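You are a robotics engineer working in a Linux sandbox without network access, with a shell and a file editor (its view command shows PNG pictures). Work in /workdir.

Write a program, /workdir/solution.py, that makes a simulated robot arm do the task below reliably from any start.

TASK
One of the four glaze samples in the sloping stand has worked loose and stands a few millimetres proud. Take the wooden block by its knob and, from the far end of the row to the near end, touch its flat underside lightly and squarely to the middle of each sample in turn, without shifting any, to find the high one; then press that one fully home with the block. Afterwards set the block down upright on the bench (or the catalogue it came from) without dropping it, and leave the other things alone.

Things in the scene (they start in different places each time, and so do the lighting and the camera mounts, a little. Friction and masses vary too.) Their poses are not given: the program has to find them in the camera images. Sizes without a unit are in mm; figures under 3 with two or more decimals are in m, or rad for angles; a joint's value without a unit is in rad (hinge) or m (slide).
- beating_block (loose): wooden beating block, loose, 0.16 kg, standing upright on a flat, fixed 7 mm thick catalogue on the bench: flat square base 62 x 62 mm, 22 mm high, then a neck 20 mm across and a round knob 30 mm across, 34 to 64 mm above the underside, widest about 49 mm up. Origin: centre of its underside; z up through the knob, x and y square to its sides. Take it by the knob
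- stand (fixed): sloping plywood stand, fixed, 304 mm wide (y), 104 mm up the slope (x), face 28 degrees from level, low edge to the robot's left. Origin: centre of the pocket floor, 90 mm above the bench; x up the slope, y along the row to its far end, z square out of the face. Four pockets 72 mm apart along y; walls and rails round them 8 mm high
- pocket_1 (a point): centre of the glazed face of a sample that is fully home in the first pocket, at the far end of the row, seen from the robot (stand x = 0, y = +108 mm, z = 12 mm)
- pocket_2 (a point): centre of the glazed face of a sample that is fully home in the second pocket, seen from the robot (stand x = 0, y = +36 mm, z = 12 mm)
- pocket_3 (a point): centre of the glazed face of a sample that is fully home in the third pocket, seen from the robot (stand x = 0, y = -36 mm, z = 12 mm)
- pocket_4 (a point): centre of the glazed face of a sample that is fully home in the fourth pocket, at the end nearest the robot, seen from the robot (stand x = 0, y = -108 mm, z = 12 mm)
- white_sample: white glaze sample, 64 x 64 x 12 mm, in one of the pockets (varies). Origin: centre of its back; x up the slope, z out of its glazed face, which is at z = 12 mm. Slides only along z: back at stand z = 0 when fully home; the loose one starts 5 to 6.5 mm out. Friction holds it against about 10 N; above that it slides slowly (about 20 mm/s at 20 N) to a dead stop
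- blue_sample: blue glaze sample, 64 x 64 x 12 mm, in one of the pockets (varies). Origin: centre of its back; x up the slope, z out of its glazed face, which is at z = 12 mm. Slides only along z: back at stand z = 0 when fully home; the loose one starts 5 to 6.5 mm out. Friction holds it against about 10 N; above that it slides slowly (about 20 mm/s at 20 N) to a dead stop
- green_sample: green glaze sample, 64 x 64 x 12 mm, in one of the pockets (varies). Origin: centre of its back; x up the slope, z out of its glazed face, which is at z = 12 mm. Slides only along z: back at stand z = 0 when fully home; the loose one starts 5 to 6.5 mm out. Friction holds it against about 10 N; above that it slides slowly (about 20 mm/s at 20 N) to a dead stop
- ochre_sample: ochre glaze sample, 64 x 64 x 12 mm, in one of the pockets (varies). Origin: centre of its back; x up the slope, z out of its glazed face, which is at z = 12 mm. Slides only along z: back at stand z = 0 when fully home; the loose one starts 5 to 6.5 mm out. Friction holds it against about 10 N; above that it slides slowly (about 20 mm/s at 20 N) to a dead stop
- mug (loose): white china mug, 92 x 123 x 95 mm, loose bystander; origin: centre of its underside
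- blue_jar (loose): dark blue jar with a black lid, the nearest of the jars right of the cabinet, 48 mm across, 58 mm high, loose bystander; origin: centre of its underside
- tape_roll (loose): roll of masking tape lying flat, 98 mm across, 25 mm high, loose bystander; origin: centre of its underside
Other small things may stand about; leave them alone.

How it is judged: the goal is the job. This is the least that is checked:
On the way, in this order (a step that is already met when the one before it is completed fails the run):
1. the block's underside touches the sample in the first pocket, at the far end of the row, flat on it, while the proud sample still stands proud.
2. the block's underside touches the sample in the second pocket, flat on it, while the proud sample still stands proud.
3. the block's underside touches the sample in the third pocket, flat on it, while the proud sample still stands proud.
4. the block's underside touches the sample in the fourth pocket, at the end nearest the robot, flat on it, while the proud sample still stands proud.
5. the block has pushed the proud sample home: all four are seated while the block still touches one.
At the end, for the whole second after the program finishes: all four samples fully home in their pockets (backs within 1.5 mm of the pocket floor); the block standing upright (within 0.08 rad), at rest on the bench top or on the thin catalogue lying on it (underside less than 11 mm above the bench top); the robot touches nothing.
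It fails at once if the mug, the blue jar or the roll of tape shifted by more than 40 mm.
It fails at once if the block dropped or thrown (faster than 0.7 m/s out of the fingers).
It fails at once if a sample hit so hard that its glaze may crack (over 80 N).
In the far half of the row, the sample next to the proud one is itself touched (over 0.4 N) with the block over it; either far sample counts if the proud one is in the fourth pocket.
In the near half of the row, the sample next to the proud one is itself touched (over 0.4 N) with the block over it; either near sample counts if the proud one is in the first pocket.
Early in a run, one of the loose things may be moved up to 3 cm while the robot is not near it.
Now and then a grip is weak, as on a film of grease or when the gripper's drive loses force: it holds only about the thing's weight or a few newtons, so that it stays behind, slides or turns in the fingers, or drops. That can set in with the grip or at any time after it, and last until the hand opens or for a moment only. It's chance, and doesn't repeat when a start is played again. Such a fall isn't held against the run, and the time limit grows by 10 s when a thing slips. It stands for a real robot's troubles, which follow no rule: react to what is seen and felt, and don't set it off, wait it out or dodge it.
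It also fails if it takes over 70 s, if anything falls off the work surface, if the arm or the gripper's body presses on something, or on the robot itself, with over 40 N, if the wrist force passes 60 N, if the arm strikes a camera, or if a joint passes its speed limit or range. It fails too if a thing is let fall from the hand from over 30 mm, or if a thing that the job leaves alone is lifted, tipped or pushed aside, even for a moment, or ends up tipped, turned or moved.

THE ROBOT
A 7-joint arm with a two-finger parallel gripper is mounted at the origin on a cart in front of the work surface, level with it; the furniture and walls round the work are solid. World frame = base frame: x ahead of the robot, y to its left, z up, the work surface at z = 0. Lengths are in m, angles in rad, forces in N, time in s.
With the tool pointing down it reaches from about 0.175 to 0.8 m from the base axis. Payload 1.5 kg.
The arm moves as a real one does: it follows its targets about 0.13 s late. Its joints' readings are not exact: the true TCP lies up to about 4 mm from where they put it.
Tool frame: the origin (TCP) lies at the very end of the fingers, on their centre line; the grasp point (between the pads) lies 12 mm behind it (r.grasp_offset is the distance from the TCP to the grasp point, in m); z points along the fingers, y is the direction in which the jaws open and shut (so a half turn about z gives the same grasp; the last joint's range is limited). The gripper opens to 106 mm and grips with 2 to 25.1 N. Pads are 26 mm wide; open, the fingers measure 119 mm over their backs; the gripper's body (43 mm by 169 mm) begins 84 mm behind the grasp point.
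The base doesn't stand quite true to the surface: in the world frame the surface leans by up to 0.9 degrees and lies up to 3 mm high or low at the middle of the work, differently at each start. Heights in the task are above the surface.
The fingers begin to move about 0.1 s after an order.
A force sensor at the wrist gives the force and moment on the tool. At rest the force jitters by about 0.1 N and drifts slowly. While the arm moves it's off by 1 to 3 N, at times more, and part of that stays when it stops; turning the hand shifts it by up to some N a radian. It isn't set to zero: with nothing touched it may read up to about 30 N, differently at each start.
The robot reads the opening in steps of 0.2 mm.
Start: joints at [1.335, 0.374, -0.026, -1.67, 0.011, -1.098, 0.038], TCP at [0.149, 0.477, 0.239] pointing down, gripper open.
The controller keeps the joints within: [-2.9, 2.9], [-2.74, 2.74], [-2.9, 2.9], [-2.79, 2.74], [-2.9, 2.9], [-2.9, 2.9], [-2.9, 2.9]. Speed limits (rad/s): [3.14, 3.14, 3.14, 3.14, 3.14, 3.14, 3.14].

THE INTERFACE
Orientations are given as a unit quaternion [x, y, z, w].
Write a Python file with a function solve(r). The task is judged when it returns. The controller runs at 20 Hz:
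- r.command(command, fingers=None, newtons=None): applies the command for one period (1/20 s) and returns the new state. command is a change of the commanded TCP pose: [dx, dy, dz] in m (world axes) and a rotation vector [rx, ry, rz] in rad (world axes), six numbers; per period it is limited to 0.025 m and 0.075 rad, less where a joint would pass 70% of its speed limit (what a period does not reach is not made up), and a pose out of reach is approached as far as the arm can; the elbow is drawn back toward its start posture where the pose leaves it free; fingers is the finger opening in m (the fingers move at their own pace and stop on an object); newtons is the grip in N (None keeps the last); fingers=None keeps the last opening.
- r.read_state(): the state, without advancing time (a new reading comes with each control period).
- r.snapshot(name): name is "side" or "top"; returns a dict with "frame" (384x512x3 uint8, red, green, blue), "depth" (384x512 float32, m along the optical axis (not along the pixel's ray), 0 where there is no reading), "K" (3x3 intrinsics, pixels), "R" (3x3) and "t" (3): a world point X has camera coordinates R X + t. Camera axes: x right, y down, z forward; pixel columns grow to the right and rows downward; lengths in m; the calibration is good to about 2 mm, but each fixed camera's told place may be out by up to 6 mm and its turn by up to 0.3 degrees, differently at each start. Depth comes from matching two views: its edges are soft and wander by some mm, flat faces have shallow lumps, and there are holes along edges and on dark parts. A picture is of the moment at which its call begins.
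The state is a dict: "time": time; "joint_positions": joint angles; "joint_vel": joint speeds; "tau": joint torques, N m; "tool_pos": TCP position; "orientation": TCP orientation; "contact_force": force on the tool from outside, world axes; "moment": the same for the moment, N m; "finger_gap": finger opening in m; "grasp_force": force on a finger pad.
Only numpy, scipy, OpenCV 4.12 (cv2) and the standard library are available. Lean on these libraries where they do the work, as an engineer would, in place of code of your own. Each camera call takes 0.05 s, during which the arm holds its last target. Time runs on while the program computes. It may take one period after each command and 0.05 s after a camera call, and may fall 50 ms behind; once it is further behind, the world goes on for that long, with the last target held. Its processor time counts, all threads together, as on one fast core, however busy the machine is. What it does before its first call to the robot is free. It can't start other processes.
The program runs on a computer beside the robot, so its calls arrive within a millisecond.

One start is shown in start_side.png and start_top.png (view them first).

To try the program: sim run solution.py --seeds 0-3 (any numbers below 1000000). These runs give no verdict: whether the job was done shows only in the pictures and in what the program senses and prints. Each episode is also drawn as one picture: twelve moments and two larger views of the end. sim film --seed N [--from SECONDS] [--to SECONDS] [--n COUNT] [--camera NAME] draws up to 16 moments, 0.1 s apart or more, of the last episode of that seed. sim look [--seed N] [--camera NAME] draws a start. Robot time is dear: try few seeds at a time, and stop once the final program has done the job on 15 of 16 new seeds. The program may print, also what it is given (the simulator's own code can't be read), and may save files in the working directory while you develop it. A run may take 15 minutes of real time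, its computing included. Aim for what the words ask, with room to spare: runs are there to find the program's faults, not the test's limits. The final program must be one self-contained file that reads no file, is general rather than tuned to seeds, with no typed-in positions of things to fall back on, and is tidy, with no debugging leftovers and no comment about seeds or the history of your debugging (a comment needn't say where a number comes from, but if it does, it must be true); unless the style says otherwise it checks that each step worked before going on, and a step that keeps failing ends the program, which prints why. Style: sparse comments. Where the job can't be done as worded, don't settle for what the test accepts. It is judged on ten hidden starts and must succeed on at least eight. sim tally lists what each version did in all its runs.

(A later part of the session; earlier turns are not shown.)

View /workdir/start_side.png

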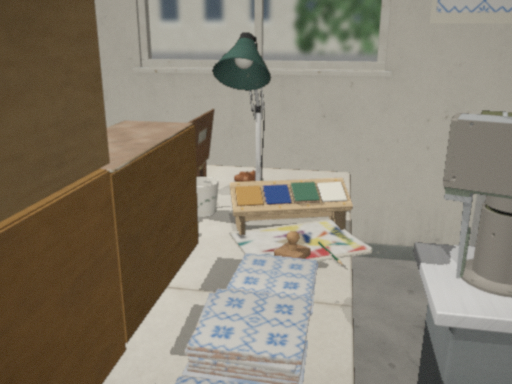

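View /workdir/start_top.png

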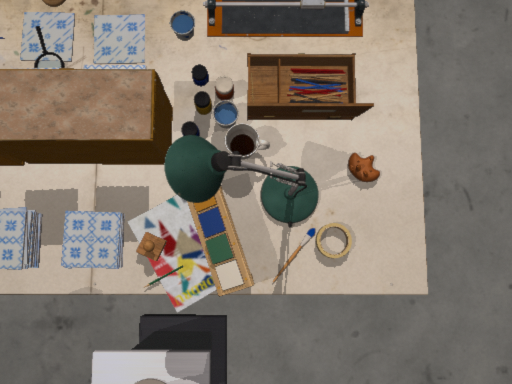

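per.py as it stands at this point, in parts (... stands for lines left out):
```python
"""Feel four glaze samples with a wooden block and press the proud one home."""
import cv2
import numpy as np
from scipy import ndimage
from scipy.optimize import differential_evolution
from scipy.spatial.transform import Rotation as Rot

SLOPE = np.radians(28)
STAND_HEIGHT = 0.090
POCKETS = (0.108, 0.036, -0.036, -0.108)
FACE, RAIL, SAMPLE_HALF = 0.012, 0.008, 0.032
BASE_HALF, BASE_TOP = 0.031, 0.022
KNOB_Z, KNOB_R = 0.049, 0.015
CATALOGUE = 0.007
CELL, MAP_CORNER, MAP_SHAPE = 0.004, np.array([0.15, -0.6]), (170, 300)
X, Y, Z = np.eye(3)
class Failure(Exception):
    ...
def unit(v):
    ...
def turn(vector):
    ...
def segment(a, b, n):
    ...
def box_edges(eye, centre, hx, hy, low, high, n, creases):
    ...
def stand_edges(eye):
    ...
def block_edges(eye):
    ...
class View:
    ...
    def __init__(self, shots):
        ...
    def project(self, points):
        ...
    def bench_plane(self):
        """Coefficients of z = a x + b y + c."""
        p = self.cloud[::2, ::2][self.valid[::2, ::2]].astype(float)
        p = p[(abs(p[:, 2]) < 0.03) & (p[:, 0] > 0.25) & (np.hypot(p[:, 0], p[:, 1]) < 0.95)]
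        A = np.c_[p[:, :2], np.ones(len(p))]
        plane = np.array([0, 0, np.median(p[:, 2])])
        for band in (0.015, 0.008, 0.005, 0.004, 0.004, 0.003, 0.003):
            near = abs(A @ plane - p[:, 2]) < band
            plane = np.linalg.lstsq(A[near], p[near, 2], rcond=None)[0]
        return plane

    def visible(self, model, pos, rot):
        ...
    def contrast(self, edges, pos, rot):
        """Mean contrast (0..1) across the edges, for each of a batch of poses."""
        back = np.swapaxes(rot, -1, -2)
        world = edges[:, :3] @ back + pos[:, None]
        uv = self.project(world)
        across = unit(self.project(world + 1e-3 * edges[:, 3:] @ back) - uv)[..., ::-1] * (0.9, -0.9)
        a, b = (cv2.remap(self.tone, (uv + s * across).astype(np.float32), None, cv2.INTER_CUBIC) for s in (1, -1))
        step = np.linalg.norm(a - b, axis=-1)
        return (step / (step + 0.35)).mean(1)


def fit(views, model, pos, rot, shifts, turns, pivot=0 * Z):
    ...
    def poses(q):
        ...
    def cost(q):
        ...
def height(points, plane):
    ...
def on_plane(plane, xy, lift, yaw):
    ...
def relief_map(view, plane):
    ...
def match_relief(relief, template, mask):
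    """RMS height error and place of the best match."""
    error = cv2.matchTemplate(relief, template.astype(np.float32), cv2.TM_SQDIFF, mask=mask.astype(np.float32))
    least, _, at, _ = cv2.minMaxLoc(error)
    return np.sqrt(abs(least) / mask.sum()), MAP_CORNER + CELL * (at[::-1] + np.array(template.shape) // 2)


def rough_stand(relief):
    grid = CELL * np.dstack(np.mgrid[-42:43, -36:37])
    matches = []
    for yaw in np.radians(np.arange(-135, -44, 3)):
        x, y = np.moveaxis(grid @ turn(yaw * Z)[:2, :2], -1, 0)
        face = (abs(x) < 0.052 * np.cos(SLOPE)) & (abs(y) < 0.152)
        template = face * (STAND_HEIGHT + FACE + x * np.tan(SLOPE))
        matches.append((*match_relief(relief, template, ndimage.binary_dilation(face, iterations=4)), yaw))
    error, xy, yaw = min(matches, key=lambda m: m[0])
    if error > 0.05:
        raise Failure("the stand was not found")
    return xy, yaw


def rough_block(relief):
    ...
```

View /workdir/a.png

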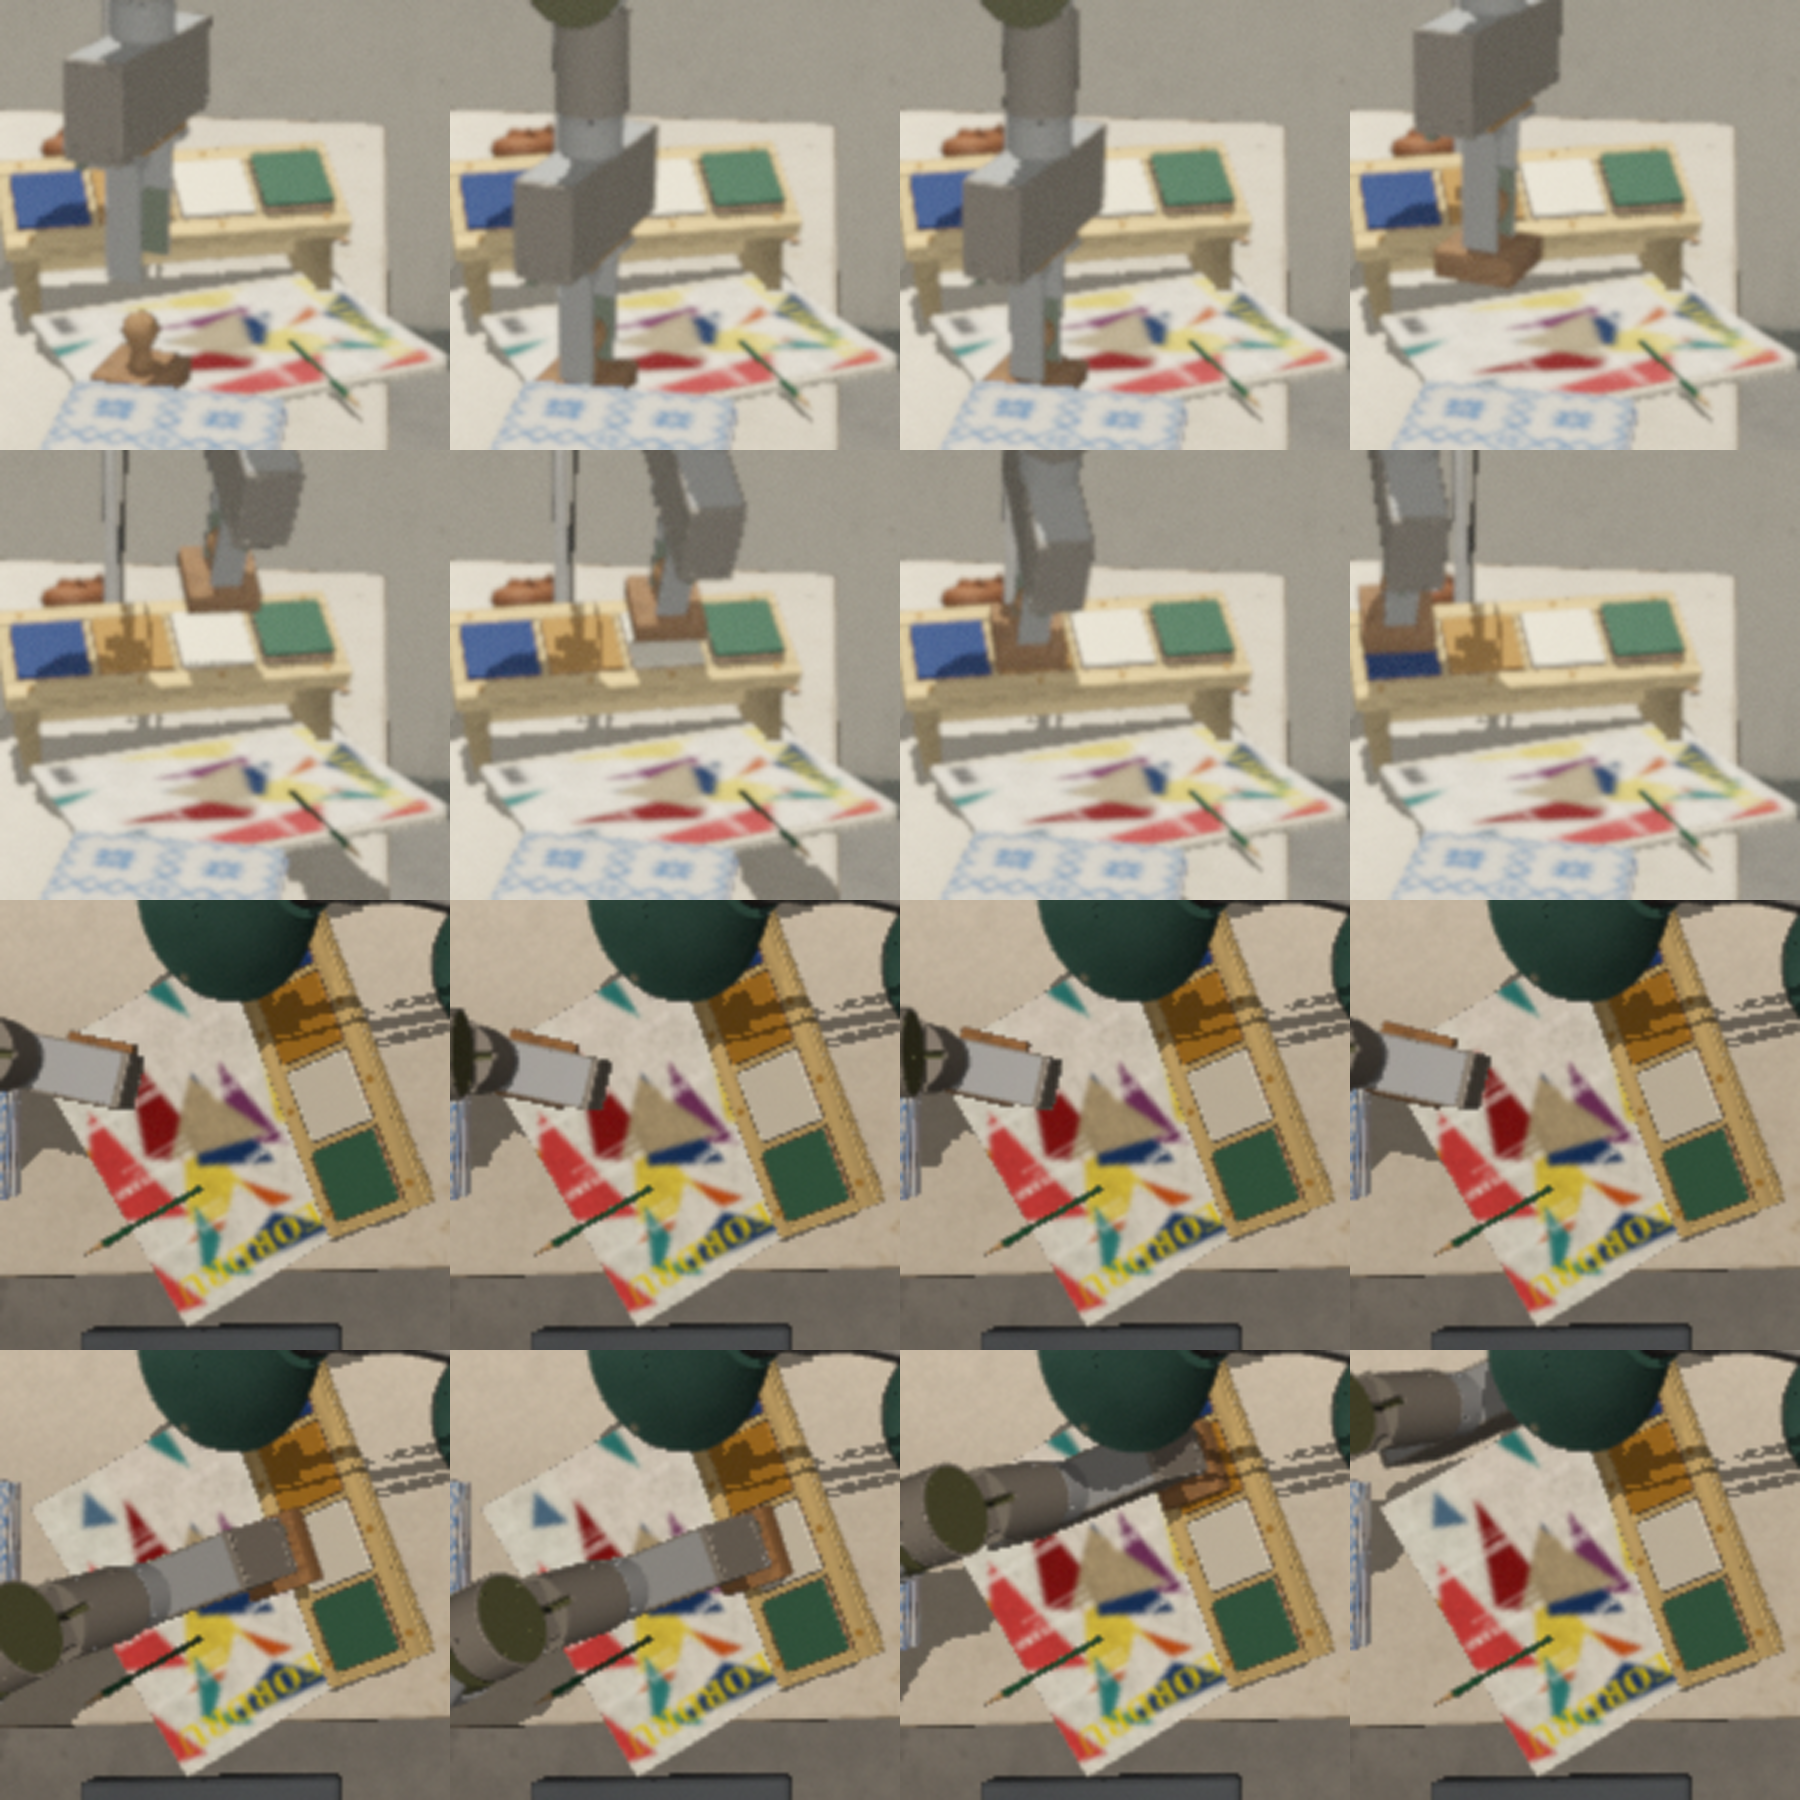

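```bash
cd /workdir; cat > solution.py <<'E'
"""Feel four glaze samples with a wooden block and press the proud one home."""
from collections import deque
from itertools import combinations, product

import cv2
import numpy as np
from scipy import ndimage
from scipy.optimize import differential_evolution
from scipy.spatial.transform import Rotation as Rot

SLOPE = np.radians(28)
STAND_HEIGHT = 0.090
POCKETS = np.array([0.108, 0.036, -0.036, -0.108])
FACE, RAIL, SAMPLE_HALF, PROUD = 0.012, 0.008, 0.032, 0.0058
BASE_HALF, BASE_TOP = 0.031, 0.022
KNOB_Z, KNOB_R = 0.049, 0.015
CATALOGUE = 0.007

PERIOD = 0.05
HOVER = 0.020
OPENING, GRIP = 0.052, 25.0
TOUCH_FORCE, PRESS_FORCE = 3.0, 23.0

CELL, MAP_CORNER, MAP_SHAPE = 0.004, np.array([0.15, -0.6]), (170, 300)
X, Y, Z = np.eye(3)
FLIP = np.diag([1.0, -1.0, -1.0])


class Failure(Exception):
    """The job cannot go on."""


class Retry(Failure):
    """A step went wrong in a way that a fresh grasp may mend."""


def unit(v):
    return v / (np.linalg.norm(v, axis=-1, keepdims=True) + 1e-12)


def turn(vector):
    return Rot.from_rotvec(vector).as_matrix()


def rotvec(matrix):
    return Rot.from_matrix(matrix).as_rotvec()


def height(points, plane):
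    return points[..., 2] - points[..., :2] @ plane[:2] - plane[2]


def on_plane(plane, xy, lift, yaw):
    return np.array([*xy, plane @ [*xy, 1] + lift]), turn([plane[1], -plane[0], 0]) @ turn(yaw * Z)


# Edge models: rows of (point, tangent) in the thing's own frame, as seen from eye.

def segment(mid, half, n):
    return np.hstack([mid + np.linspace(-0.85, 0.85, n)[:, None] * half, np.tile(unit(half), (n, 1))])


def rectangle(mid, u, v, n):
    return np.vstack([segment(mid + a, b, n) for a, b in ((u, v), (-u, v), (v, u), (-v, u))])


def stand_edges(eye):
    faces = [rectangle(y * Y + FACE * Z, SAMPLE_HALF * X, SAMPLE_HALF * Y, 8) for y in POCKETS]
    return np.vstack(faces + [rectangle(RAIL * Z, 0.052 * X, 0.152 * Y, 14)])


def base_edges(eye):
    half = np.array([BASE_HALF, BASE_HALF, BASE_TOP / 2])
    edges = []
    for a, b in combinations((X, -X, Y, -Y, Z, -Z), 2):
        less, more = sorted((unit(eye) @ a, unit(eye) @ b))
        if a @ b == 0 and more > 0 and not 0 < less < 0.35:
            along = np.cross(a, b)
            edges.append(segment((a + b + Z) * half, along * half, 5 if along[2] else 12))
    return np.vstack(edges)


def hide(edges, eye, balls):
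    for centre, radius in balls:
        edges = edges[np.linalg.norm(np.cross(edges[:, :3] - centre, unit(eye)), axis=1) > radius]
    return edges


def block_edges(eye):
    ray = unit(eye)
    u = unit(np.cross(ray, Z))
    a = np.linspace(0, 2 * np.pi, 28, endpoint=False)[:, None]
    rim = np.cos(a) * u + np.sin(a) * np.cross(ray, u)
    knob = np.hstack([KNOB_Z * Z + KNOB_R * rim, np.cross(ray, rim)])[rim[:, 2] > -0.65]
    return np.vstack([knob, hide(base_edges(eye), eye, [(KNOB_Z * Z, KNOB_R), (0.03 * Z, 0.012)])])


def held_edges(eye):
    fingers = [(y * Y + z * Z, 0.017) for y in (-0.017, 0.017) for z in (0.036, 0.048, 0.06, 0.075)]
    return hide(base_edges(eye), eye, fingers)


class View:
    """A few averaged pictures from one camera, with the scene moved by shift."""

    def __init__(self, shots, shift=0 * Z, wood=None):
        self.K, self.R, t = (np.array(shots[0][k], float) for k in "KRt")
        self.eye = shift - self.R.T @ t
        rgb = np.mean([s["frame"] for s in shots], axis=0, dtype=np.float32)
        self.tone = cv2.GaussianBlur(np.log(rgb + 20), (0, 0), 0.6)
        self.hue = np.diff(np.log(cv2.GaussianBlur(rgb, (0, 0), 0.6) + 3), axis=2)
        self.wooden = None if wood is None else np.exp(-((self.hue - wood) ** 2).sum(2) / 0.03).astype(np.float32)
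        depths = np.array([s["depth"] for s in shots])
        count = (depths > 0).sum(0)
        self.valid = count > len(shots) / 2
        self.depth = np.where(self.valid, depths.sum(0) / np.maximum(count, 1), 0)

    def cloud(self):
        v, u = np.nonzero(self.valid)
        rays = np.c_[u, v, np.ones_like(u)] @ (np.linalg.inv(self.K).T @ self.R)
        return self.eye + rays * self.depth[v, u, None]

    def project(self, points):
        p = (points - self.eye) @ (self.K @ self.R).T
        return p[..., :2] / p[..., 2:]

    def bench_plane(self):
        """Coefficients of z = a x + b y + c."""
        p = self.cloud()[::3]
        p = p[(abs(p[:, 2]) < 0.03) & (p[:, 0] > 0.25) & (np.hypot(p[:, 0], p[:, 1]) < 0.95)]
        A = np.c_[p[:, :2], np.ones(len(p))]
        plane = np.array([0, 0, np.median(p[:, 2])])
        for band in (0.015, 0.008, 0.005, 0.004, 0.004, 0.003, 0.003):
            near = abs(height(p, plane)) < band
            plane = np.linalg.lstsq(A[near], p[near, 2], rcond=None)[0]
        return plane

    def relief(self, plane):
        p = self.cloud()
        ij = np.round((p[:, :2] - MAP_CORNER) / CELL).astype(int)
        keep = ((ij >= 0) & (ij < MAP_SHAPE)).all(1) & (p[:, 2] < 0.16)
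        relief = np.zeros(MAP_SHAPE, np.float32)
        np.maximum.at(relief, tuple(ij[keep].T), height(p[keep], plane))
        return cv2.morphologyEx(relief, cv2.MORPH_CLOSE, np.ones((3, 3)))

    def block_hue(self, pos, rot):
        spots = np.array(list(product(np.linspace(-0.022, 0.022, 7), np.linspace(-0.022, 0.022, 7), [BASE_TOP])))
        u, v = np.round(self.project(spots @ rot.T + pos)).astype(int).T
        return np.median(self.hue[v, u], axis=0)

    def visible(self, model, pos, rot):
        edges = model(rot.T @ (self.eye - pos))
        world = edges[:, :3] @ rot.T + pos
        seen = ndimage.map_coordinates(self.depth, self.project(world).T[::-1], order=0)
        return edges[(seen == 0) | (seen > (world - self.eye) @ self.R[2] - 0.06)]

    def contrast(self, edges, pos, rot):
        """Mean contrast (0..1) across the edges, for each of a batch of poses."""
        back = np.swapaxes(rot, -1, -2)
        world = edges[:, :3] @ back + pos[:, None]
        uv = self.project(world)
        across = unit(self.project(world + 1e-3 * edges[:, 3:] @ back) - uv)[..., ::-1] * (1, -1)

        def beside(image, pixels):
            return cv2.remap(image, (uv + pixels * across).astype(np.float32), None, cv2.INTER_LINEAR)

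        step = np.linalg.norm(beside(self.tone, 1) - beside(self.tone, -1), axis=-1)
        score = step / (step + 0.35)
        if self.wooden is not None:
            score *= np.maximum(beside(self.wooden, 2.5), beside(self.wooden, -2.5))
        return score.mean(1)


def fit(views, model, pos, rot, shifts, turns=(), pivot=0 * Z):
    """Pose and score of the best edge match within plus or minus the given shifts and turns."""
    shifts, turns = np.reshape(shifts, (-1, 3)), np.reshape(turns, (-1, 3))
    seen = [(v, e) for v in views for e in [v.visible(model, pos, rot)] if len(e) > 8]
    if not seen:
        return pos, rot, 0.0

    def poses(q):
        rots = turn(q[len(shifts):].T @ turns) @ rot
        return pos + q[:len(shifts)].T @ shifts + (rot - rots) @ pivot, rots

    def cost(q):
        batch = poses(q)
        return -sum(len(e) * v.contrast(e, *batch) for v, e in seen) / sum(len(e) for _, e in seen)

    size = len(shifts) + len(turns)
    best = differential_evolution(cost, [(-1, 1)] * size, x0=np.zeros(size), popsize=20, maxiter=40, tol=0.003,
                                  recombination=0.9, seed=0, polish=False, vectorized=True, updating="deferred")
    p, rots = poses(best.x[:, None])
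    return p[0], rots[0], -best.fun


def match_relief(relief, template, mask):
    """RMS height error and place of the best match."""
    error = cv2.matchTemplate(relief, template.astype(np.float32), cv2.TM_SQDIFF, mask=mask.astype(np.float32))
    least, _, at, _ = cv2.minMaxLoc(error)
    return np.sqrt(abs(least) / mask.sum()), MAP_CORNER + CELL * (at[::-1] + np.array(template.shape) // 2)


def rough_stand(relief):
    grid = CELL * np.dstack(np.mgrid[-42:43, -36:37])
    matches = []
    for yaw in np.radians(np.arange(-135, -44, 3)):
        x, y = np.moveaxis(grid @ turn(yaw * Z)[:2, :2], -1, 0)
        face = (abs(x) < 0.052 * np.cos(SLOPE)) & (abs(y) < 0.152)
        template = face * (STAND_HEIGHT + FACE + x * np.tan(SLOPE))
        matches.append((*match_relief(relief, template, ndimage.binary_dilation(face, iterations=4)), yaw))
    return min(matches, key=lambda m: m[0])[1:]


def upright_block(top, plane):
    radius = CELL * np.hypot(*np.mgrid[-13:14, -13:14])
    template = np.interp(radius, [0.008, 0.022, 0.032, 0.042], [0.068, 0.031, 0.027, 0.008])
    _, xy = match_relief(top.relief(plane), template, radius < 0.055)
    fits = [fit([top], block_edges, *on_plane(plane, xy, CATALOGUE, yaw), [0.012 * X, 0.012 * Y], [0.35 * Z])
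            for yaw in (-0.52, 0, 0.52)]
    return max(fits, key=lambda f: f[2])


class Scene:
    """The bench, the stand and the two cameras, registered to each other on the stand."""

    def __init__(self, r):
        self.r = r
        shots = {name: [r.snapshot(name) for _ in range(3)] for name in ("top", "side")}
        top, side = View(shots["top"]), View(shots["side"])
        top_plane, side_plane = top.bench_plane(), side.bench_plane()
        self.plane = (top_plane + side_plane) / 2
        xy, yaw = rough_stand(np.maximum(top.relief(top_plane), side.relief(side_plane)))
        rot = on_plane(self.plane, xy, 0, yaw)[1] @ turn(-SLOPE * Y)
        a = on_plane(top_plane, xy, STAND_HEIGHT, 0)[0]
        a, self.rot, top_score = max((fit([top], stand_edges, a, turn(t * Z) @ rot, [0.022 * X, 0.018 * Y], [0.06 * Z])
                                      for t in (-0.08, 0, 0.08)), key=lambda f: f[2])
        b = on_plane(side_plane, a[:2], STAND_HEIGHT, 0)[0]
        b, _, side_score = max((fit([side], stand_edges, b + x * X, self.rot, [0.008 * X, 0.025 * Y])
                                for x in (-0.01, 0, 0.01)), key=lambda f: f[2])
        if min(top_score, side_score) < 0.3:
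            raise Failure("the stand was not found")
        self.pos, self.normal = (a + b) / 2, self.rot[:, 2]
        self.square = self.rot @ turn(np.pi / 2 * Z)
        self.shift = {"top": self.pos - a, "side": self.pos - b}
        views = {name: View(shots[name], self.shift[name]) for name in shots}
        *self.block, score = upright_block(views["top"], self.plane)
        if score < 0.3:
            raise Failure("the block was not found")
        self.wood = {name: view.block_hue(*self.block) for name, view in views.items()}

    def look(self, name, count=2):
        return View([self.r.snapshot(name) for _ in range(count)], self.shift[name], self.wood[name])

    def above(self, pocket, lift):
        return self.pos + self.rot @ [0, POCKETS[pocket], FACE + lift]


class Arm:
    def __init__(self, r):
        self.r = r
        self.forces = deque(maxlen=12)
        self.holding = False
        self.sync()

    def pose(self):
        self.state = self.r.read_state()
        return np.array(self.state["tool_pos"]), Rot.from_quat(self.state["orientation"]).as_matrix()

    def sync(self):
        """Commands are relative: take the pose at rest to be the commanded one."""
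        self.pos, self.rot = self.pose()

    def step(self, pos, rot, **hand):
        self.state = self.r.command(np.r_[pos - self.pos, rotvec(rot @ self.rot.T)], **hand)
        self.pos, self.rot = pos, rot
        self.forces.append(np.array(self.state["contact_force"]))
        if self.holding and self.state["finger_gap"] < KNOB_R:
            self.holding = False
            raise Retry("the block fell out of the fingers")

    def wait(self, seconds, **hand):
        for _ in range(round(seconds / PERIOD)):
            self.step(self.pos, self.rot, **hand)

    def tare(self):
        return np.mean(list(self.forces)[-4:], axis=0)

    def move(self, pos, rot=None, pace=1.0, guard=15.0, **hand):
        """Smooth straight move that backs off if the force jumps by more than guard."""
        start, start_rot = self.pos, self.rot
        spin = 0 * Z if rot is None else rotvec(rot @ start_rot.T)
        seconds = max(2.4 * np.sqrt(np.linalg.norm(pos - start)), 1.3 * np.linalg.norm(spin), 0.15) / pace
        trail = deque([(start, start_rot)], maxlen=6)
        for t in np.linspace(0, 1, int(seconds / PERIOD) + 2)[1:]:
            s = t * t * (3 - 2 * t)
            self.step(start + s * (pos - start), turn(s * spin) @ start_rot, **hand)
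            if guard and np.linalg.norm(self.forces[-1] - np.median(self.forces, axis=0)) > guard:
                for pose in reversed(trail):
                    self.step(*pose)
                self.wait(0.3)
                raise Retry("the hand met something on its way")
            trail.append((self.pos, self.rot))

    def withdraw(self, offset):
        self.move(self.pos + offset, guard=None)
        self.forces.clear()
        self.wait(PERIOD)

    def push(self, normal, force, zero, dwell, seconds):
        """Servo to a force against a surface; true once it has been held for the dwell time."""
        held = 0
        for _ in range(round(seconds / PERIOD)):
            error = force - (self.forces[-1] - zero) @ normal
            held = held + 1 if abs(error) < 1 + 0.1 * force else 0
            if held * PERIOD >= dwell:
                return True
            self.step(self.pos - normal * np.clip(2e-5 * error, -4e-4, 3e-4), self.rot)
        return False

    def touch(self, normal, reach, speed):
        """Creep onto a surface and rest lightly on it; returns the force reading free of contact."""
        self.wait(0.2)
        free = deque(list(self.forces)[-2:], maxlen=20)
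        end = self.pos @ normal - reach
        while self.pos @ normal > end:
            self.step(self.pos - normal * speed * PERIOD, self.rot)
            zero = np.median(free, axis=0)
            if (self.forces[-1] - zero) @ normal > 1.2:
                self.step(self.pos + normal * speed * 0.1, self.rot)  # cancel the arm's lag
                if self.push(normal, TOUCH_FORCE, zero, 0.3, 1.5):
                    return zero
            free.append(self.forces[-1])
        raise Retry("no surface was felt where one was expected")


class Job:
    def __init__(self, r):
        self.scene = Scene(r)
        self.arm = Arm(r)
        self.home = self.scene.block
        self.offset = 0 * Z  # where the cameras see the held block, less where the joints put it
        self.heights = []
        self.pressed = []
        self.seated = False

    def block_pose(self):
        pos, rot = self.arm.pose()
        return pos + BASE_TOP * rot[:, 2] + self.offset, rot @ FLIP

    def carry(self, pos, rot, **options):
        self.arm.move(pos + BASE_TOP * rot[:, 2] - self.offset, rot @ FLIP, **options)

    def level(self):
        return (self.block_pose()[0] - self.scene.above(0, 0)) @ self.scene.normal

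    def clear_of_stand(self, pos):
        return np.r_[pos[:2], self.scene.pos[2] + 0.04]

    def find_block(self):
        arm, scene = self.arm, self.scene
        pos, rot = self.home
        arm.move(pos + 0.13 * Y + 0.15 * Z, rot @ FLIP, fingers=OPENING)
        arm.wait(0.2)
        pos, rot, score = upright_block(scene.look("top"), scene.plane)
        arm.sync()
        if score < 0.3:
            raise Retry("the block was not seen")
        return pos, rot

    def grasp(self):
        """Grip the knob with the fingertips resting on the base, which keeps the block square."""
        arm, scene = self.arm, self.scene
        pos, rot = self.home = self.find_block()
        up = rot[:, 2]
        arm.move(pos + 0.095 * up, rot @ FLIP)
        seen, _, score = fit([scene.look("side", 1)], block_edges, pos, rot, [0.03 * X, 0.03 * Y])
        if score > 0.25 and (abs(seen - pos)[:2] > (0.006, 0.012)).any():
            raise Retry("the block has been moved")
        arm.move(pos + (BASE_TOP + 0.007) * up, pace=0.7, guard=8)
        arm.wait(0.1)
        arm.wait(0.4, fingers=0, newtons=4)
        gap = arm.state["finger_gap"]
        if abs(gap - 2 * KNOB_R) > 0.005:
            raise Retry("the fingers missed the knob")
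        arm.wait(0.1, fingers=gap + 0.005)
        zero = arm.touch(up, 0.018, 0.005)
        self.home = pos + ((arm.pose()[0] - pos) @ up - BASE_TOP) * up, rot
        arm.wait(0.4, fingers=0, newtons=GRIP)
        arm.holding = True
        self.offset = 0 * Z
        arm.withdraw(0.03 * up)

    def sight(self):
        """Tilt the block as for the stand and see where it really is, which cancels calibration errors."""
        scene = self.scene
        self.carry(self.home[0] + 0.045 * Z, scene.square)
        self.arm.wait(0.35)
        views = [scene.look("side"), scene.look("top")]
        pos, rot = self.block_pose()
        seen, seen_rot, score = fit(views, held_edges, pos, rot, 0.012 * np.eye(3))
        self.arm.sync()
        self.offset = seen - pos
        if score < 0.2:
            raise Retry("the block is not square in the fingers")
        self.check_hold(views[0])

    def slip(self, view):
        """How far the block has slid down or its corners have dipped; zero if it sits as gripped."""
        pos, rot = self.block_pose()
        x, y, z = rot.T
        as_gripped = fit([view], held_edges, pos, rot, [0.002 * x, 0.002 * z], [0.03 * y])[2]
        seen, seen_rot, score = fit([view], held_edges, pos - 0.012 * z, rot, [0.005 * x, 0.016 * z],
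                                    [0.3 * x, 0.25 * y], KNOB_Z * Z)
        if score < 1.2 * as_gripped + 0.02:
            return 0.0
        return max((pos - seen) @ z + BASE_HALF * abs(z @ seen_rot[:, :2]).sum(), 0.002)

    def check_hold(self, view=None):
        if self.arm.state["grasp_force"] < GRIP / 3:
            raise Retry("the grip has gone weak")
        if self.slip(view or self.scene.look("side", 1)):
            raise Retry("the block has slipped in the fingers")

    def hover(self, pocket):
        scene = self.scene
        pos = self.block_pose()[0]
        if pos[2] < scene.pos[2]:
            self.carry(self.clear_of_stand(pos), scene.square)
            self.carry(scene.above(pocket, HOVER + 0.008), scene.square)
            self.arm.wait(0.2)
            self.check_hold()
        else:
            self.carry(scene.above(pocket, HOVER), scene.square)

    def land(self, pocket, start):
        self.hover(pocket)
        self.carry(self.scene.above(pocket, start), self.scene.square, pace=0.6, guard=6)
        return self.arm.touch(self.scene.normal, start + 0.008, 0.003)

    def lift_off(self):
        self.arm.withdraw(max(HOVER - self.level(), 0.01) * self.scene.normal)
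        self.arm.wait(0.15)
        self.check_hold()

    def feel(self, pocket):
        known = self.heights
        if not known:
            start = PROUD + 0.005
        elif np.ptp(known) > 0.004:
            start = min(known) + 0.003
        else:
            start = min(known) + PROUD + 0.003
        self.land(pocket, start)
        level = self.level()
        self.lift_off()
        known.append(level)
        print(f"sample {pocket + 1} felt at {level * 1000:.1f} mm")

    def excess(self, pocket):
        """Height of a sample over the line through the others, and how ill that suits the proud one."""
        others = np.arange(4) != pocket
        line = np.polyfit(POCKETS[others], np.array(self.heights)[others], 1)
        over = self.heights - np.polyval(line, POCKETS)
        return over[pocket], np.linalg.norm([*over[others], (over[pocket] - PROUD) / 2, 0.05 * line[0]])

    def press(self):
        arm, normal = self.arm, self.scene.normal
        if len(self.pressed) == 3:
            raise Failure("no sample was felt to go home")
        pocket = min(set(range(4)) - set(self.pressed), key=lambda k: self.excess(k)[1])
        zero = self.land(pocket, self.heights[pocket] + 0.002)
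        if not arm.push(normal, PRESS_FORCE, zero, 0.5, 6.0):
            raise Retry("the sample did not come to a stop")
        arm.push(normal, TOUCH_FORCE, zero, 0.1, 1.5)
        travel = self.heights[pocket] - self.level()
        print(f"sample {pocket + 1} stood {self.excess(pocket)[0] * 1000:.1f} mm proud, went in {travel * 1000:.1f} mm")
        self.pressed.append(pocket)
        self.seated = travel > 0.0035
        arm.withdraw(HOVER * normal)

    def set_down(self):
        arm, scene = self.arm, self.scene
        pos, rot = self.home
        here = self.block_pose()[0]
        if np.linalg.norm((here - pos)[:2]) > 0.04:
            arm.withdraw(max(HOVER + 0.008 - self.level(), 0) * scene.normal)
            self.carry(self.clear_of_stand(pos), scene.square)
        self.carry(pos + self.offset + 0.04 * Z, rot)
        arm.wait(0.2)
        slip = self.slip(scene.look("side", 1))
        start = min(slip + 0.008, 0.04) if slip else 0.004
        self.carry(pos + self.offset + start * Z, rot, pace=0.6, guard=8)
        arm.touch(Z, start + 0.01, 0.006)
        self.release()

    def release(self):
        arm = self.arm
        arm.holding = False
        arm.wait(0.4, fingers=OPENING)
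        arm.withdraw(np.clip(0.16 - arm.pos[2], 0, 0.08) * -arm.rot[:, 2])

    def work(self):
        if not self.seated:
            self.grasp()
            self.sight()
            while len(self.heights) < 4:
                self.feel(len(self.heights))
            while not self.seated:
                self.press()
            self.set_down()
        self.find_block()

    def run(self):
        for attempt in range(6):
            try:
                if self.arm.holding:
                    self.set_down()
                elif attempt:
                    self.release()
                return self.work()
            except Retry as trouble:
                print(f"at {self.arm.state['time']:.1f} s: {trouble}")
                reason = trouble
        raise Failure(f"gave up after repeated tries: {reason}")


def solve(r):
    try:
        Job(r).run()
        print("done: the proud sample is home and the block is standing upright")
    except Failure as failure:
        print(f"stopped: {failure}")
E
cat > hook.py <<'E'

import pickle as _pk, time as _tm, sys as _sys
np.set_printoptions(precision=1,suppress=True,linewidth=200)
_solve=solve; _fit=fit; _D={'L':[],'F':[]}; _R=[None]
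_vi=View.__init__
def _vinit(self,shots,*a,**k):
    _vi(self,shots,*a,**k); self.args=(shots,a)
View.__init__=_vinit
def fit(views,model,pos,rot,*a,**k):
    o=_fit(views,model,pos,rot,*a,**k); f=_sys._getframe(1)
    while f.f_code.co_name[0]=='<': f=f.f_back
    _D['F'].append((_R[0].read_state()['time'],f.f_code.co_name,[v.args for v in views],model.__name__,pos,rot,o)); return o
_st=Arm.step
def _step(self,pos,rot,**h):
    try: _st(self,pos,rot,**h)
    finally: _D['L'].append(dict(self.state,cp=pos,tag='/'.join(_sys._getframe(i).f_code.co_name for i in(3,2,1))))
Arm.step=_step
_to=Arm.touch
def _touch(self,n,*a):
    i=len(_D['L']); z=_to(self,n,*a); L=_D['L'][i+4:]; f=[(l['contact_force']-z)@n for l in L]
    print('   touch t=%.1f dur %.1f peak %.1f end %.1f'%(L[-1]['time'],len(L)/20,max(f),f[-1]),'track',(L[-1]['tool_pos']-L[-1]['cp'])*1e3); return z
Arm.touch=_touch
def solve(r):
    _R[0]=r
    try: _solve(r)
    finally:
        n='d/r%d.pkl'%(_tm.time()*1e4%1e8); print(n); _pk.dump(_D,open(n,'wb'))
E
cat > show.py <<'E'
import sys,pickle,solution as S
from solution import *
np.set_printoptions(precision=1,suppress=True,linewidth=200)
ims=[]
for fn in sys.argv[1:]:
  D=pickle.load(open(fn,'rb'));print(fn)
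  for j,(t,who,va,m,p,R,(p2,R2,s)) in enumerate(D['F']):
    print('%.1f %s %.2f'%(t,who,s),(p2-p)@R*1e3,np.degrees(rotvec(R.T@R2)))
    if who in('__init__','upright_block') or (who=='slip' and j+1<len(D['F']) and D['F'][j+1][2][0] is va[0]):continue
    for sh,a in va:
        v=View(sh,*a);c=np.round(v.project(p2+.02*R2[:,2])).astype(int)-32;k=4
        im=cv2.resize(sh[0]['frame'][c[1]:c[1]+64,c[0]:c[0]+64,::-1],None,fx=k,fy=k,interpolation=cv2.INTER_CUBIC)
        for u in v.project(v.visible(getattr(S,m),p2,R2)[:,:3]@R2.T+p2): cv2.circle(im,tuple(int(x) for x in (u-c+.5)*k),1,(255,0,255),-1)
        cv2.putText(im,'%.1f %s %.2f'%(t,who,s),(2,14),0,.5,(0,0,255),2);ims.append(im)
while len(ims)%7: ims.append(0*ims[0])
cv2.imwrite('a.png',np.vstack([np.hstack(ims[i:i+7]) for i in range(0,len(ims),7)]))
E
cat solution.py hook.py > dev.py; sim run dev.py --seeds 0-2; python3 show.py d/r*.pkl
```

View /workdir/a.png

```text
seed 0: ran (43.84 s, 0.49 s of it while the program computed)
  peaks (forces smoothed over 0.04 s; joint_speed as a share of its limit): {'wrist_N': 23.75, 'joint_speed': 0.53}
  printed:
       touch t=8.8 dur 3.5 peak 7.1 end 2.7 track [ 0.6 -0.4  0.5]
       touch t=15.0 dur 1.4 peak 4.0 end 4.0 track [-0.2 -0.1  0.1]
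    sample 1 felt at 7.9 mm
       touch t=20.2 dur 3.5 peak 2.5 end 2.5 track [-0.3 -0.1  0. ]
    sample 2 felt at 7.5 mm
       touch t=25.8 dur 3.9 peak 5.0 end 2.6 track [-0.2 -0.3 -0.2]
    sample 3 felt at 7.0 mm
       touch t=29.3 dur 1.9 peak 5.0 end 2.0 track [-0.3 -0.3 -0.1]
    sample 4 felt at 12.6 mm
       touch t=32.0 dur 1.6 peak 5.5 end 1.8 track [-0.4 -0.1 -0.3]
    sample 4 stood 6.0 mm proud, went in 6.0 mm
       touch t=40.1 dur 1.8 peak 4.6 end 3.3 track [-0.2 -0.2 -0.2]
    done: the proud sample is home and the block is standing upright
    d/r47548454.pkl
seed 1: ran (46.79 s, 0.64 s of it while the program computed)
  peaks (forces smoothed over 0.04 s; joint_speed as a share of its limit): {'wrist_N': 25.29, 'joint_speed': 0.26}
  printed:
    at 3.0 s: the block was not seen
       touch t=10.6 dur 3.7 peak 6.3 end 3.2 track [-0.   0.   0.4]
       touch t=18.6 dur 2.9 peak 3.2 end 3.2 track [-0.3  0.3  0.1]
    sample 1 felt at 4.5 mm
       touch t=24.0 dur 3.7 peak 3.1 end 3.1 track [-0.3  0.2  0.1]
    sample 2 felt at 4.0 mm
       touch t=29.4 dur 3.5 peak 3.3 end 3.3 track [-0.4  0.2 -0. ]
    sample 3 felt at 3.4 mm
       touch t=32.7 dur 1.5 peak 2.9 end 2.9 track [-0.3  0.3 -0.1]
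    sample 4 felt at 9.3 mm
       touch t=35.1 dur 1.1 peak 3.1 end 3.1 track [-0.8 -0.  -0.2]
    sample 4 stood 6.5 mm proud, went in 6.5 mm
       touch t=43.0 dur 1.1 peak 3.9 end 3.9 track [-0.2  0.2  0.2]
    done: the proud sample is home and the block is standing upright
    d/r47520327.pkl
seed 2: ran (45.92 s, 0.47 s of it while the program computed)
  peaks (forces smoothed over 0.04 s; joint_speed as a share of its limit): {'wrist_N': 24.39, 'joint_speed': 0.45}
  printed:
       touch t=9.1 dur 3.8 peak 7.5 end 2.3 track [ 0.  -0.7  0.1]
       touch t=16.3 dur 2.3 peak 2.9 end 2.7 track [-0.3 -0.6  0.1]
    sample 1 felt at 5.7 mm
       touch t=21.2 dur 3.2 peak 3.2 end 3.2 track [-0.5 -0.7  0. ]
    sample 2 felt at 5.8 mm
       touch t=26.1 dur 3.2 peak 3.5 end 3.3 track [-0.5 -0.7 -0. ]
    sample 3 felt at 5.9 mm
       touch t=29.8 dur 2.0 peak 7.7 end 4.0 track [-0.4 -0.9  0.1]
    sample 4 felt at 12.1 mm
       touch t=34.1 dur 3.1 peak 7.0 end 3.6 track [-0.4 -0.8  0. ]
    sample 4 stood 6.2 mm proud, went in 6.2 mm
       touch t=42.2 dur 1.8 peak 4.7 end 3.2 track [-0.4 -0.7 -0.2]
    done: the proud sample is home and the block is standing upright
    d/r47590962.pkl
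seed 0 drawn, picture: /workdir/pics/film_10_0.png
seed 1 drawn, picture: /workdir/pics/film_10_1.png
seed 2 drawn, picture: /workdir/pics/film_10_2.png
3 run
d/r47520327.pkl
0.5 __init__ 0.54 [-4.2  2.   2.3] [ 1.1 -0.   2.1]
0.5 __init__ 0.55 [-4.3  2.5  2.3] [-1.   0.  -1.9]
0.5 __init__ 0.50 [-3.6  1.6  1.9] [-1.6  0.  -3. ]
0.5 __init__ 0.40 [-1.8  9.2  1.1] [0. 0. 0.]
0.5 __init__ 0.44 [ 2.1  1.1 -1.1] [0. 0. 0.]
0.6 __init__ 0.44 [-0.7 -8.2  0.2] [0. 0. 0.]
0.7 upright_block 0.56 [ 0.9 -1.1  0. ] [-0.2 -0.1 16.5]
0.7 upright_block 0.56 [-0.7 -3.4 -0. ] [  0.2   0.  -11.7]
0.7 upright_block 0.44 [-8.7  1.8 -0.1] [-0.2  0.1 20. ]
3.0 upright_block 0.24 [10.2  1.2  0.1] [-0.2 -0.1 17.4]
3.0 upright_block 0.25 [-12.    1.5  -0.2] [  0.2   0.  -13.9]
3.0 upright_block 0.20 [-1.2  9.2 -0.1] [-0.2  0.1 17.7]
4.1 upright_block 0.48 [-4.4 -1.5 -0.1] [-0.2 -0.1 16. ]
4.1 upright_block 0.49 [-6.  -0.9 -0.1] [  0.1   0.  -10.9]
4.1 upright_block 0.32 [-5.  11.9 -0.1] [  0.2  -0.1 -19.8]
5.2 grasp 0.46 [ 1.2 -2.9  0. ] [0. 0. 0.]
13.0 sight 0.44 [3.5 4.9 5. ] [0. 0. 0.]
13.0 slip 0.43 [ 0.3 -0.   0.5] [-0.   1.6 -0. ]
13.0 slip 0.43 [ -3.2 -14.4  -3.2] [-17.2   7.9   0. ]
15.0 slip 0.39 [-2.   0.  -1.8] [-0.  -1.7 -0. ]
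15.0 slip 0.42 [ -3.9   7.3 -13.6] [ 8.6 -1.2  0. ]
19.1 slip 0.41 [-1.8 -0.  -1.7] [ 0.  -1.2 -0. ]
19.1 slip 0.46 [ -2.4  -2.4 -12.3] [-2.8 -2.6  0. ]
24.6 slip 0.36 [-1.  0. -2.] [0.  1.5 0. ]
24.6 slip 0.40 [ -4.9  -2.8 -11.9] [-3.3  1.3 -0. ]
30.0 slip 0.44 [-1.4 -0.  -1.7] [ 0.   1.5 -0. ]
30.0 slip 0.43 [-0.   5.1 14. ] [ 6.  1. -0.]
33.2 slip 0.40 [ 0. -0. -2.] [ 0.   1.1 -0. ]
33.2 slip 0.44 [ -6.  -14.4 -10.4] [-17.1   1.3   0. ]
40.9 slip 0.47 [-1.4  0.   2. ] [-0.   1.7  0. ]
40.9 slip 0.50 [-2.9  5.  13.4] [ 5.9  5.5 -0. ]
45.4 upright_block 0.47 [-1.5 -2.9 -0. ] [-0.2 -0.1 16.7]
45.4 upright_block 0.48 [-3.1 -1.7 -0. ] [  0.1   0.  -10.5]
45.4 upright_block 0.32 [-10.1   4.2  -0.1] [  0.2  -0.1 -20. ]
d/r47548454.pkl
0.5 __init__ 0.59 [ 1.   2.9 -0.5] [1.6 0.  3. ]
0.5 __init__ 0.60 [ 1.1  2.8 -0.6] [-0.2 -0.  -0.5]
0.5 __init__ 0.57 [ 1.2  3.  -0.6] [-1.6 -0.  -3. ]
0.5 __init__ 0.47 [-13.8  14.1   7.2] [0. 0. 0.]
0.5 __init__ 0.47 [-18.3   5.3   9.6] [0. 0. 0.]
0.5 __init__ 0.38 [-19.    1.8  10. ] [0. 0. 0.]
0.7 upright_block 0.49 [ 0.9 -5.2  0. ] [  0.1  -0.1 -19.9]
0.7 upright_block 0.49 [-1.9  1.  -0. ] [-0.   0.1 20. ]
0.7 upright_block 0.52 [ 0.8  1.4 -0. ] [-0.  -0.  -2.8]
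2.6 upright_block 0.38 [ 3.6 -3.   0. ] [  0.1  -0.1 -20. ]
2.6 upright_block 0.43 [ 2.3  1.6 -0. ] [-0.   0.1 20. ]
2.6 upright_block 0.51 [ 3.3 -0.7 -0. ] [-0.  -0.  -2.7]
3.6 grasp 0.48 [-6.  -4.7  0. ] [0. 0. 0.]
10.9 sight 0.38 [-1.4  5.8  9.5] [0. 0. 0.]
10.9 slip 0.38 [-1.9 -0.  -2. ] [0.  1.7 0. ]
11.0 slip 0.43 [-10.  -14.3  -6.4] [-17.2  14.   -0. ]
12.9 slip 0.33 [-2.  0. -2.] [0.  1.1 0. ]
12.9 slip 0.40 [ -8.7  -2.4 -15.3] [-2.9  7.9  0. ]
15.6 slip 0.36 [-1.  0. -2.] [-0.   1.7  0. ]
15.6 slip 0.42 [ -7.6  -6.2 -13.8] [-7.3  5.2 -0. ]
20.7 slip 0.42 [-1.1 -0.  -2. ] [-0.   1.7 -0. ]
20.7 slip 0.44 [-0.3  4.9 11.6] [ 5.8  3.1 -0. ]
26.3 slip 0.38 [-0.9  0.  -1.9] [-0.   1.7  0. ]
26.3 slip 0.44 [ -9.9 -11.4 -14.4] [-13.4   6.2   0. ]
29.8 slip 0.37 [ 2. -0. -2.] [ 0.   1.6 -0. ]
29.8 slip 0.39 [ 1.2 -0.4  7. ] [-0.5 -0.  -0. ]
37.4 slip 0.42 [-1.6 -0.   1.7] [-0.  -1.7 -0. ]
37.4 slip 0.45 [-0.5  3.8 13.7] [ 4.4 -4.3 -0. ]
42.5 upright_block 0.37 [0.9 0.9 0. ] [  0.1  -0.1 -20. ]
42.5 upright_block 0.45 [ 2.  -1.9  0. ] [-0.   0.1 20.1]
42.5 upright_block 0.52 [ 0.7 -2.9  0. ] [-0. -0. -3.]
d/r47590962.pkl
0.5 __init__ 0.64 [ 1.8  1.1 -1. ] [1.6 0.  3. ]
0.5 __init__ 0.64 [ 1.5  0.9 -0.8] [-0.1 -0.  -0.2]
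0.5 __init__ 0.61 [ 0.9  1.1 -0.5] [-1.6 -0.  -3. ]
0.5 __init__ 0.44 [-7.6 12.5  3.8] [0. 0. 0.]
0.5 __init__ 0.46 [-9.9  5.8  5.1] [0. 0. 0.]
0.5 __init__ 0.46 [-14.   -1.8   7.3] [0. 0. 0.]
0.7 upright_block 0.39 [-7.9 -2.9  0. ] [-0.   0.2 20. ]
0.7 upright_block 0.55 [-3.3 -3.7  0.1] [ 0.1  0.1 11.2]
0.7 upright_block 0.55 [-5.  -2.   0.1] [ -0.2  -0.1 -18.7]
2.6 upright_block 0.30 [-1.9  1.4 -0. ] [-0.   0.2 20. ]
2.6 upright_block 0.53 [ 0.   3.6 -0. ] [ 0.1  0.1 11.3]
2.6 upright_block 0.53 [ 1.9  3.  -0. ] [ -0.2  -0.1 -18. ]
3.6 grasp 0.37 [-0.9 -8.4  0.1] [0. 0. 0.]
11.2 sight 0.46 [1.2 2.3 6.8] [0. 0. 0.]
11.2 slip 0.42 [-0.8 -0.  -0.5] [-0.   1.6 -0. ]
11.3 slip 0.45 [ -2.7 -10.    5.6] [-11.8  -2.4  -0. ]
13.2 slip 0.48 [-2. -0. -2.] [-0.   0.7  0. ]
13.2 slip 0.47 [-2.4  1.1 10. ] [ 1.3  2.  -0. ]
16.8 slip 0.48 [-2.  0. -2.] [ 0.   1.5 -0. ]
16.8 slip 0.47 [-2.3  1.5 10.1] [1.7 3.1 0. ]
21.8 slip 0.40 [-1.1  0.  -2. ] [ 0.   1.5 -0. ]
21.8 slip 0.40 [ -7.1  -4.7 -12.3] [-5.5  2.5 -0. ]
26.7 slip 0.39 [-0. -0. -2.] [-0.   1.7  0. ]
26.7 slip 0.41 [ -8.   -5.2 -12.6] [-6.1  4.9 -0. ]
30.3 slip 0.44 [ 2. -0. -2.] [ 0.   1.7 -0. ]
30.3 slip 0.45 [-0.1 -2.7  5.5] [-3.1  1.3 -0. ]
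39.4 slip 0.47 [-0.7  0.   0.2] [-0.   1.5  0. ]
39.4 slip 0.51 [-0.6  6.3 13.2] [7.3 1.3 0. ]
44.6 upright_block 0.30 [-8.3  1.4 -0. ] [-0.   0.2 20. ]
44.6 upright_block 0.49 [-1.1  4.7 -0. ] [ 0.1  0.1 12.2]
44.6 upright_block 0.48 [ 1.4  4.5 -0. ] [ -0.2  -0.1 -17.2]
```

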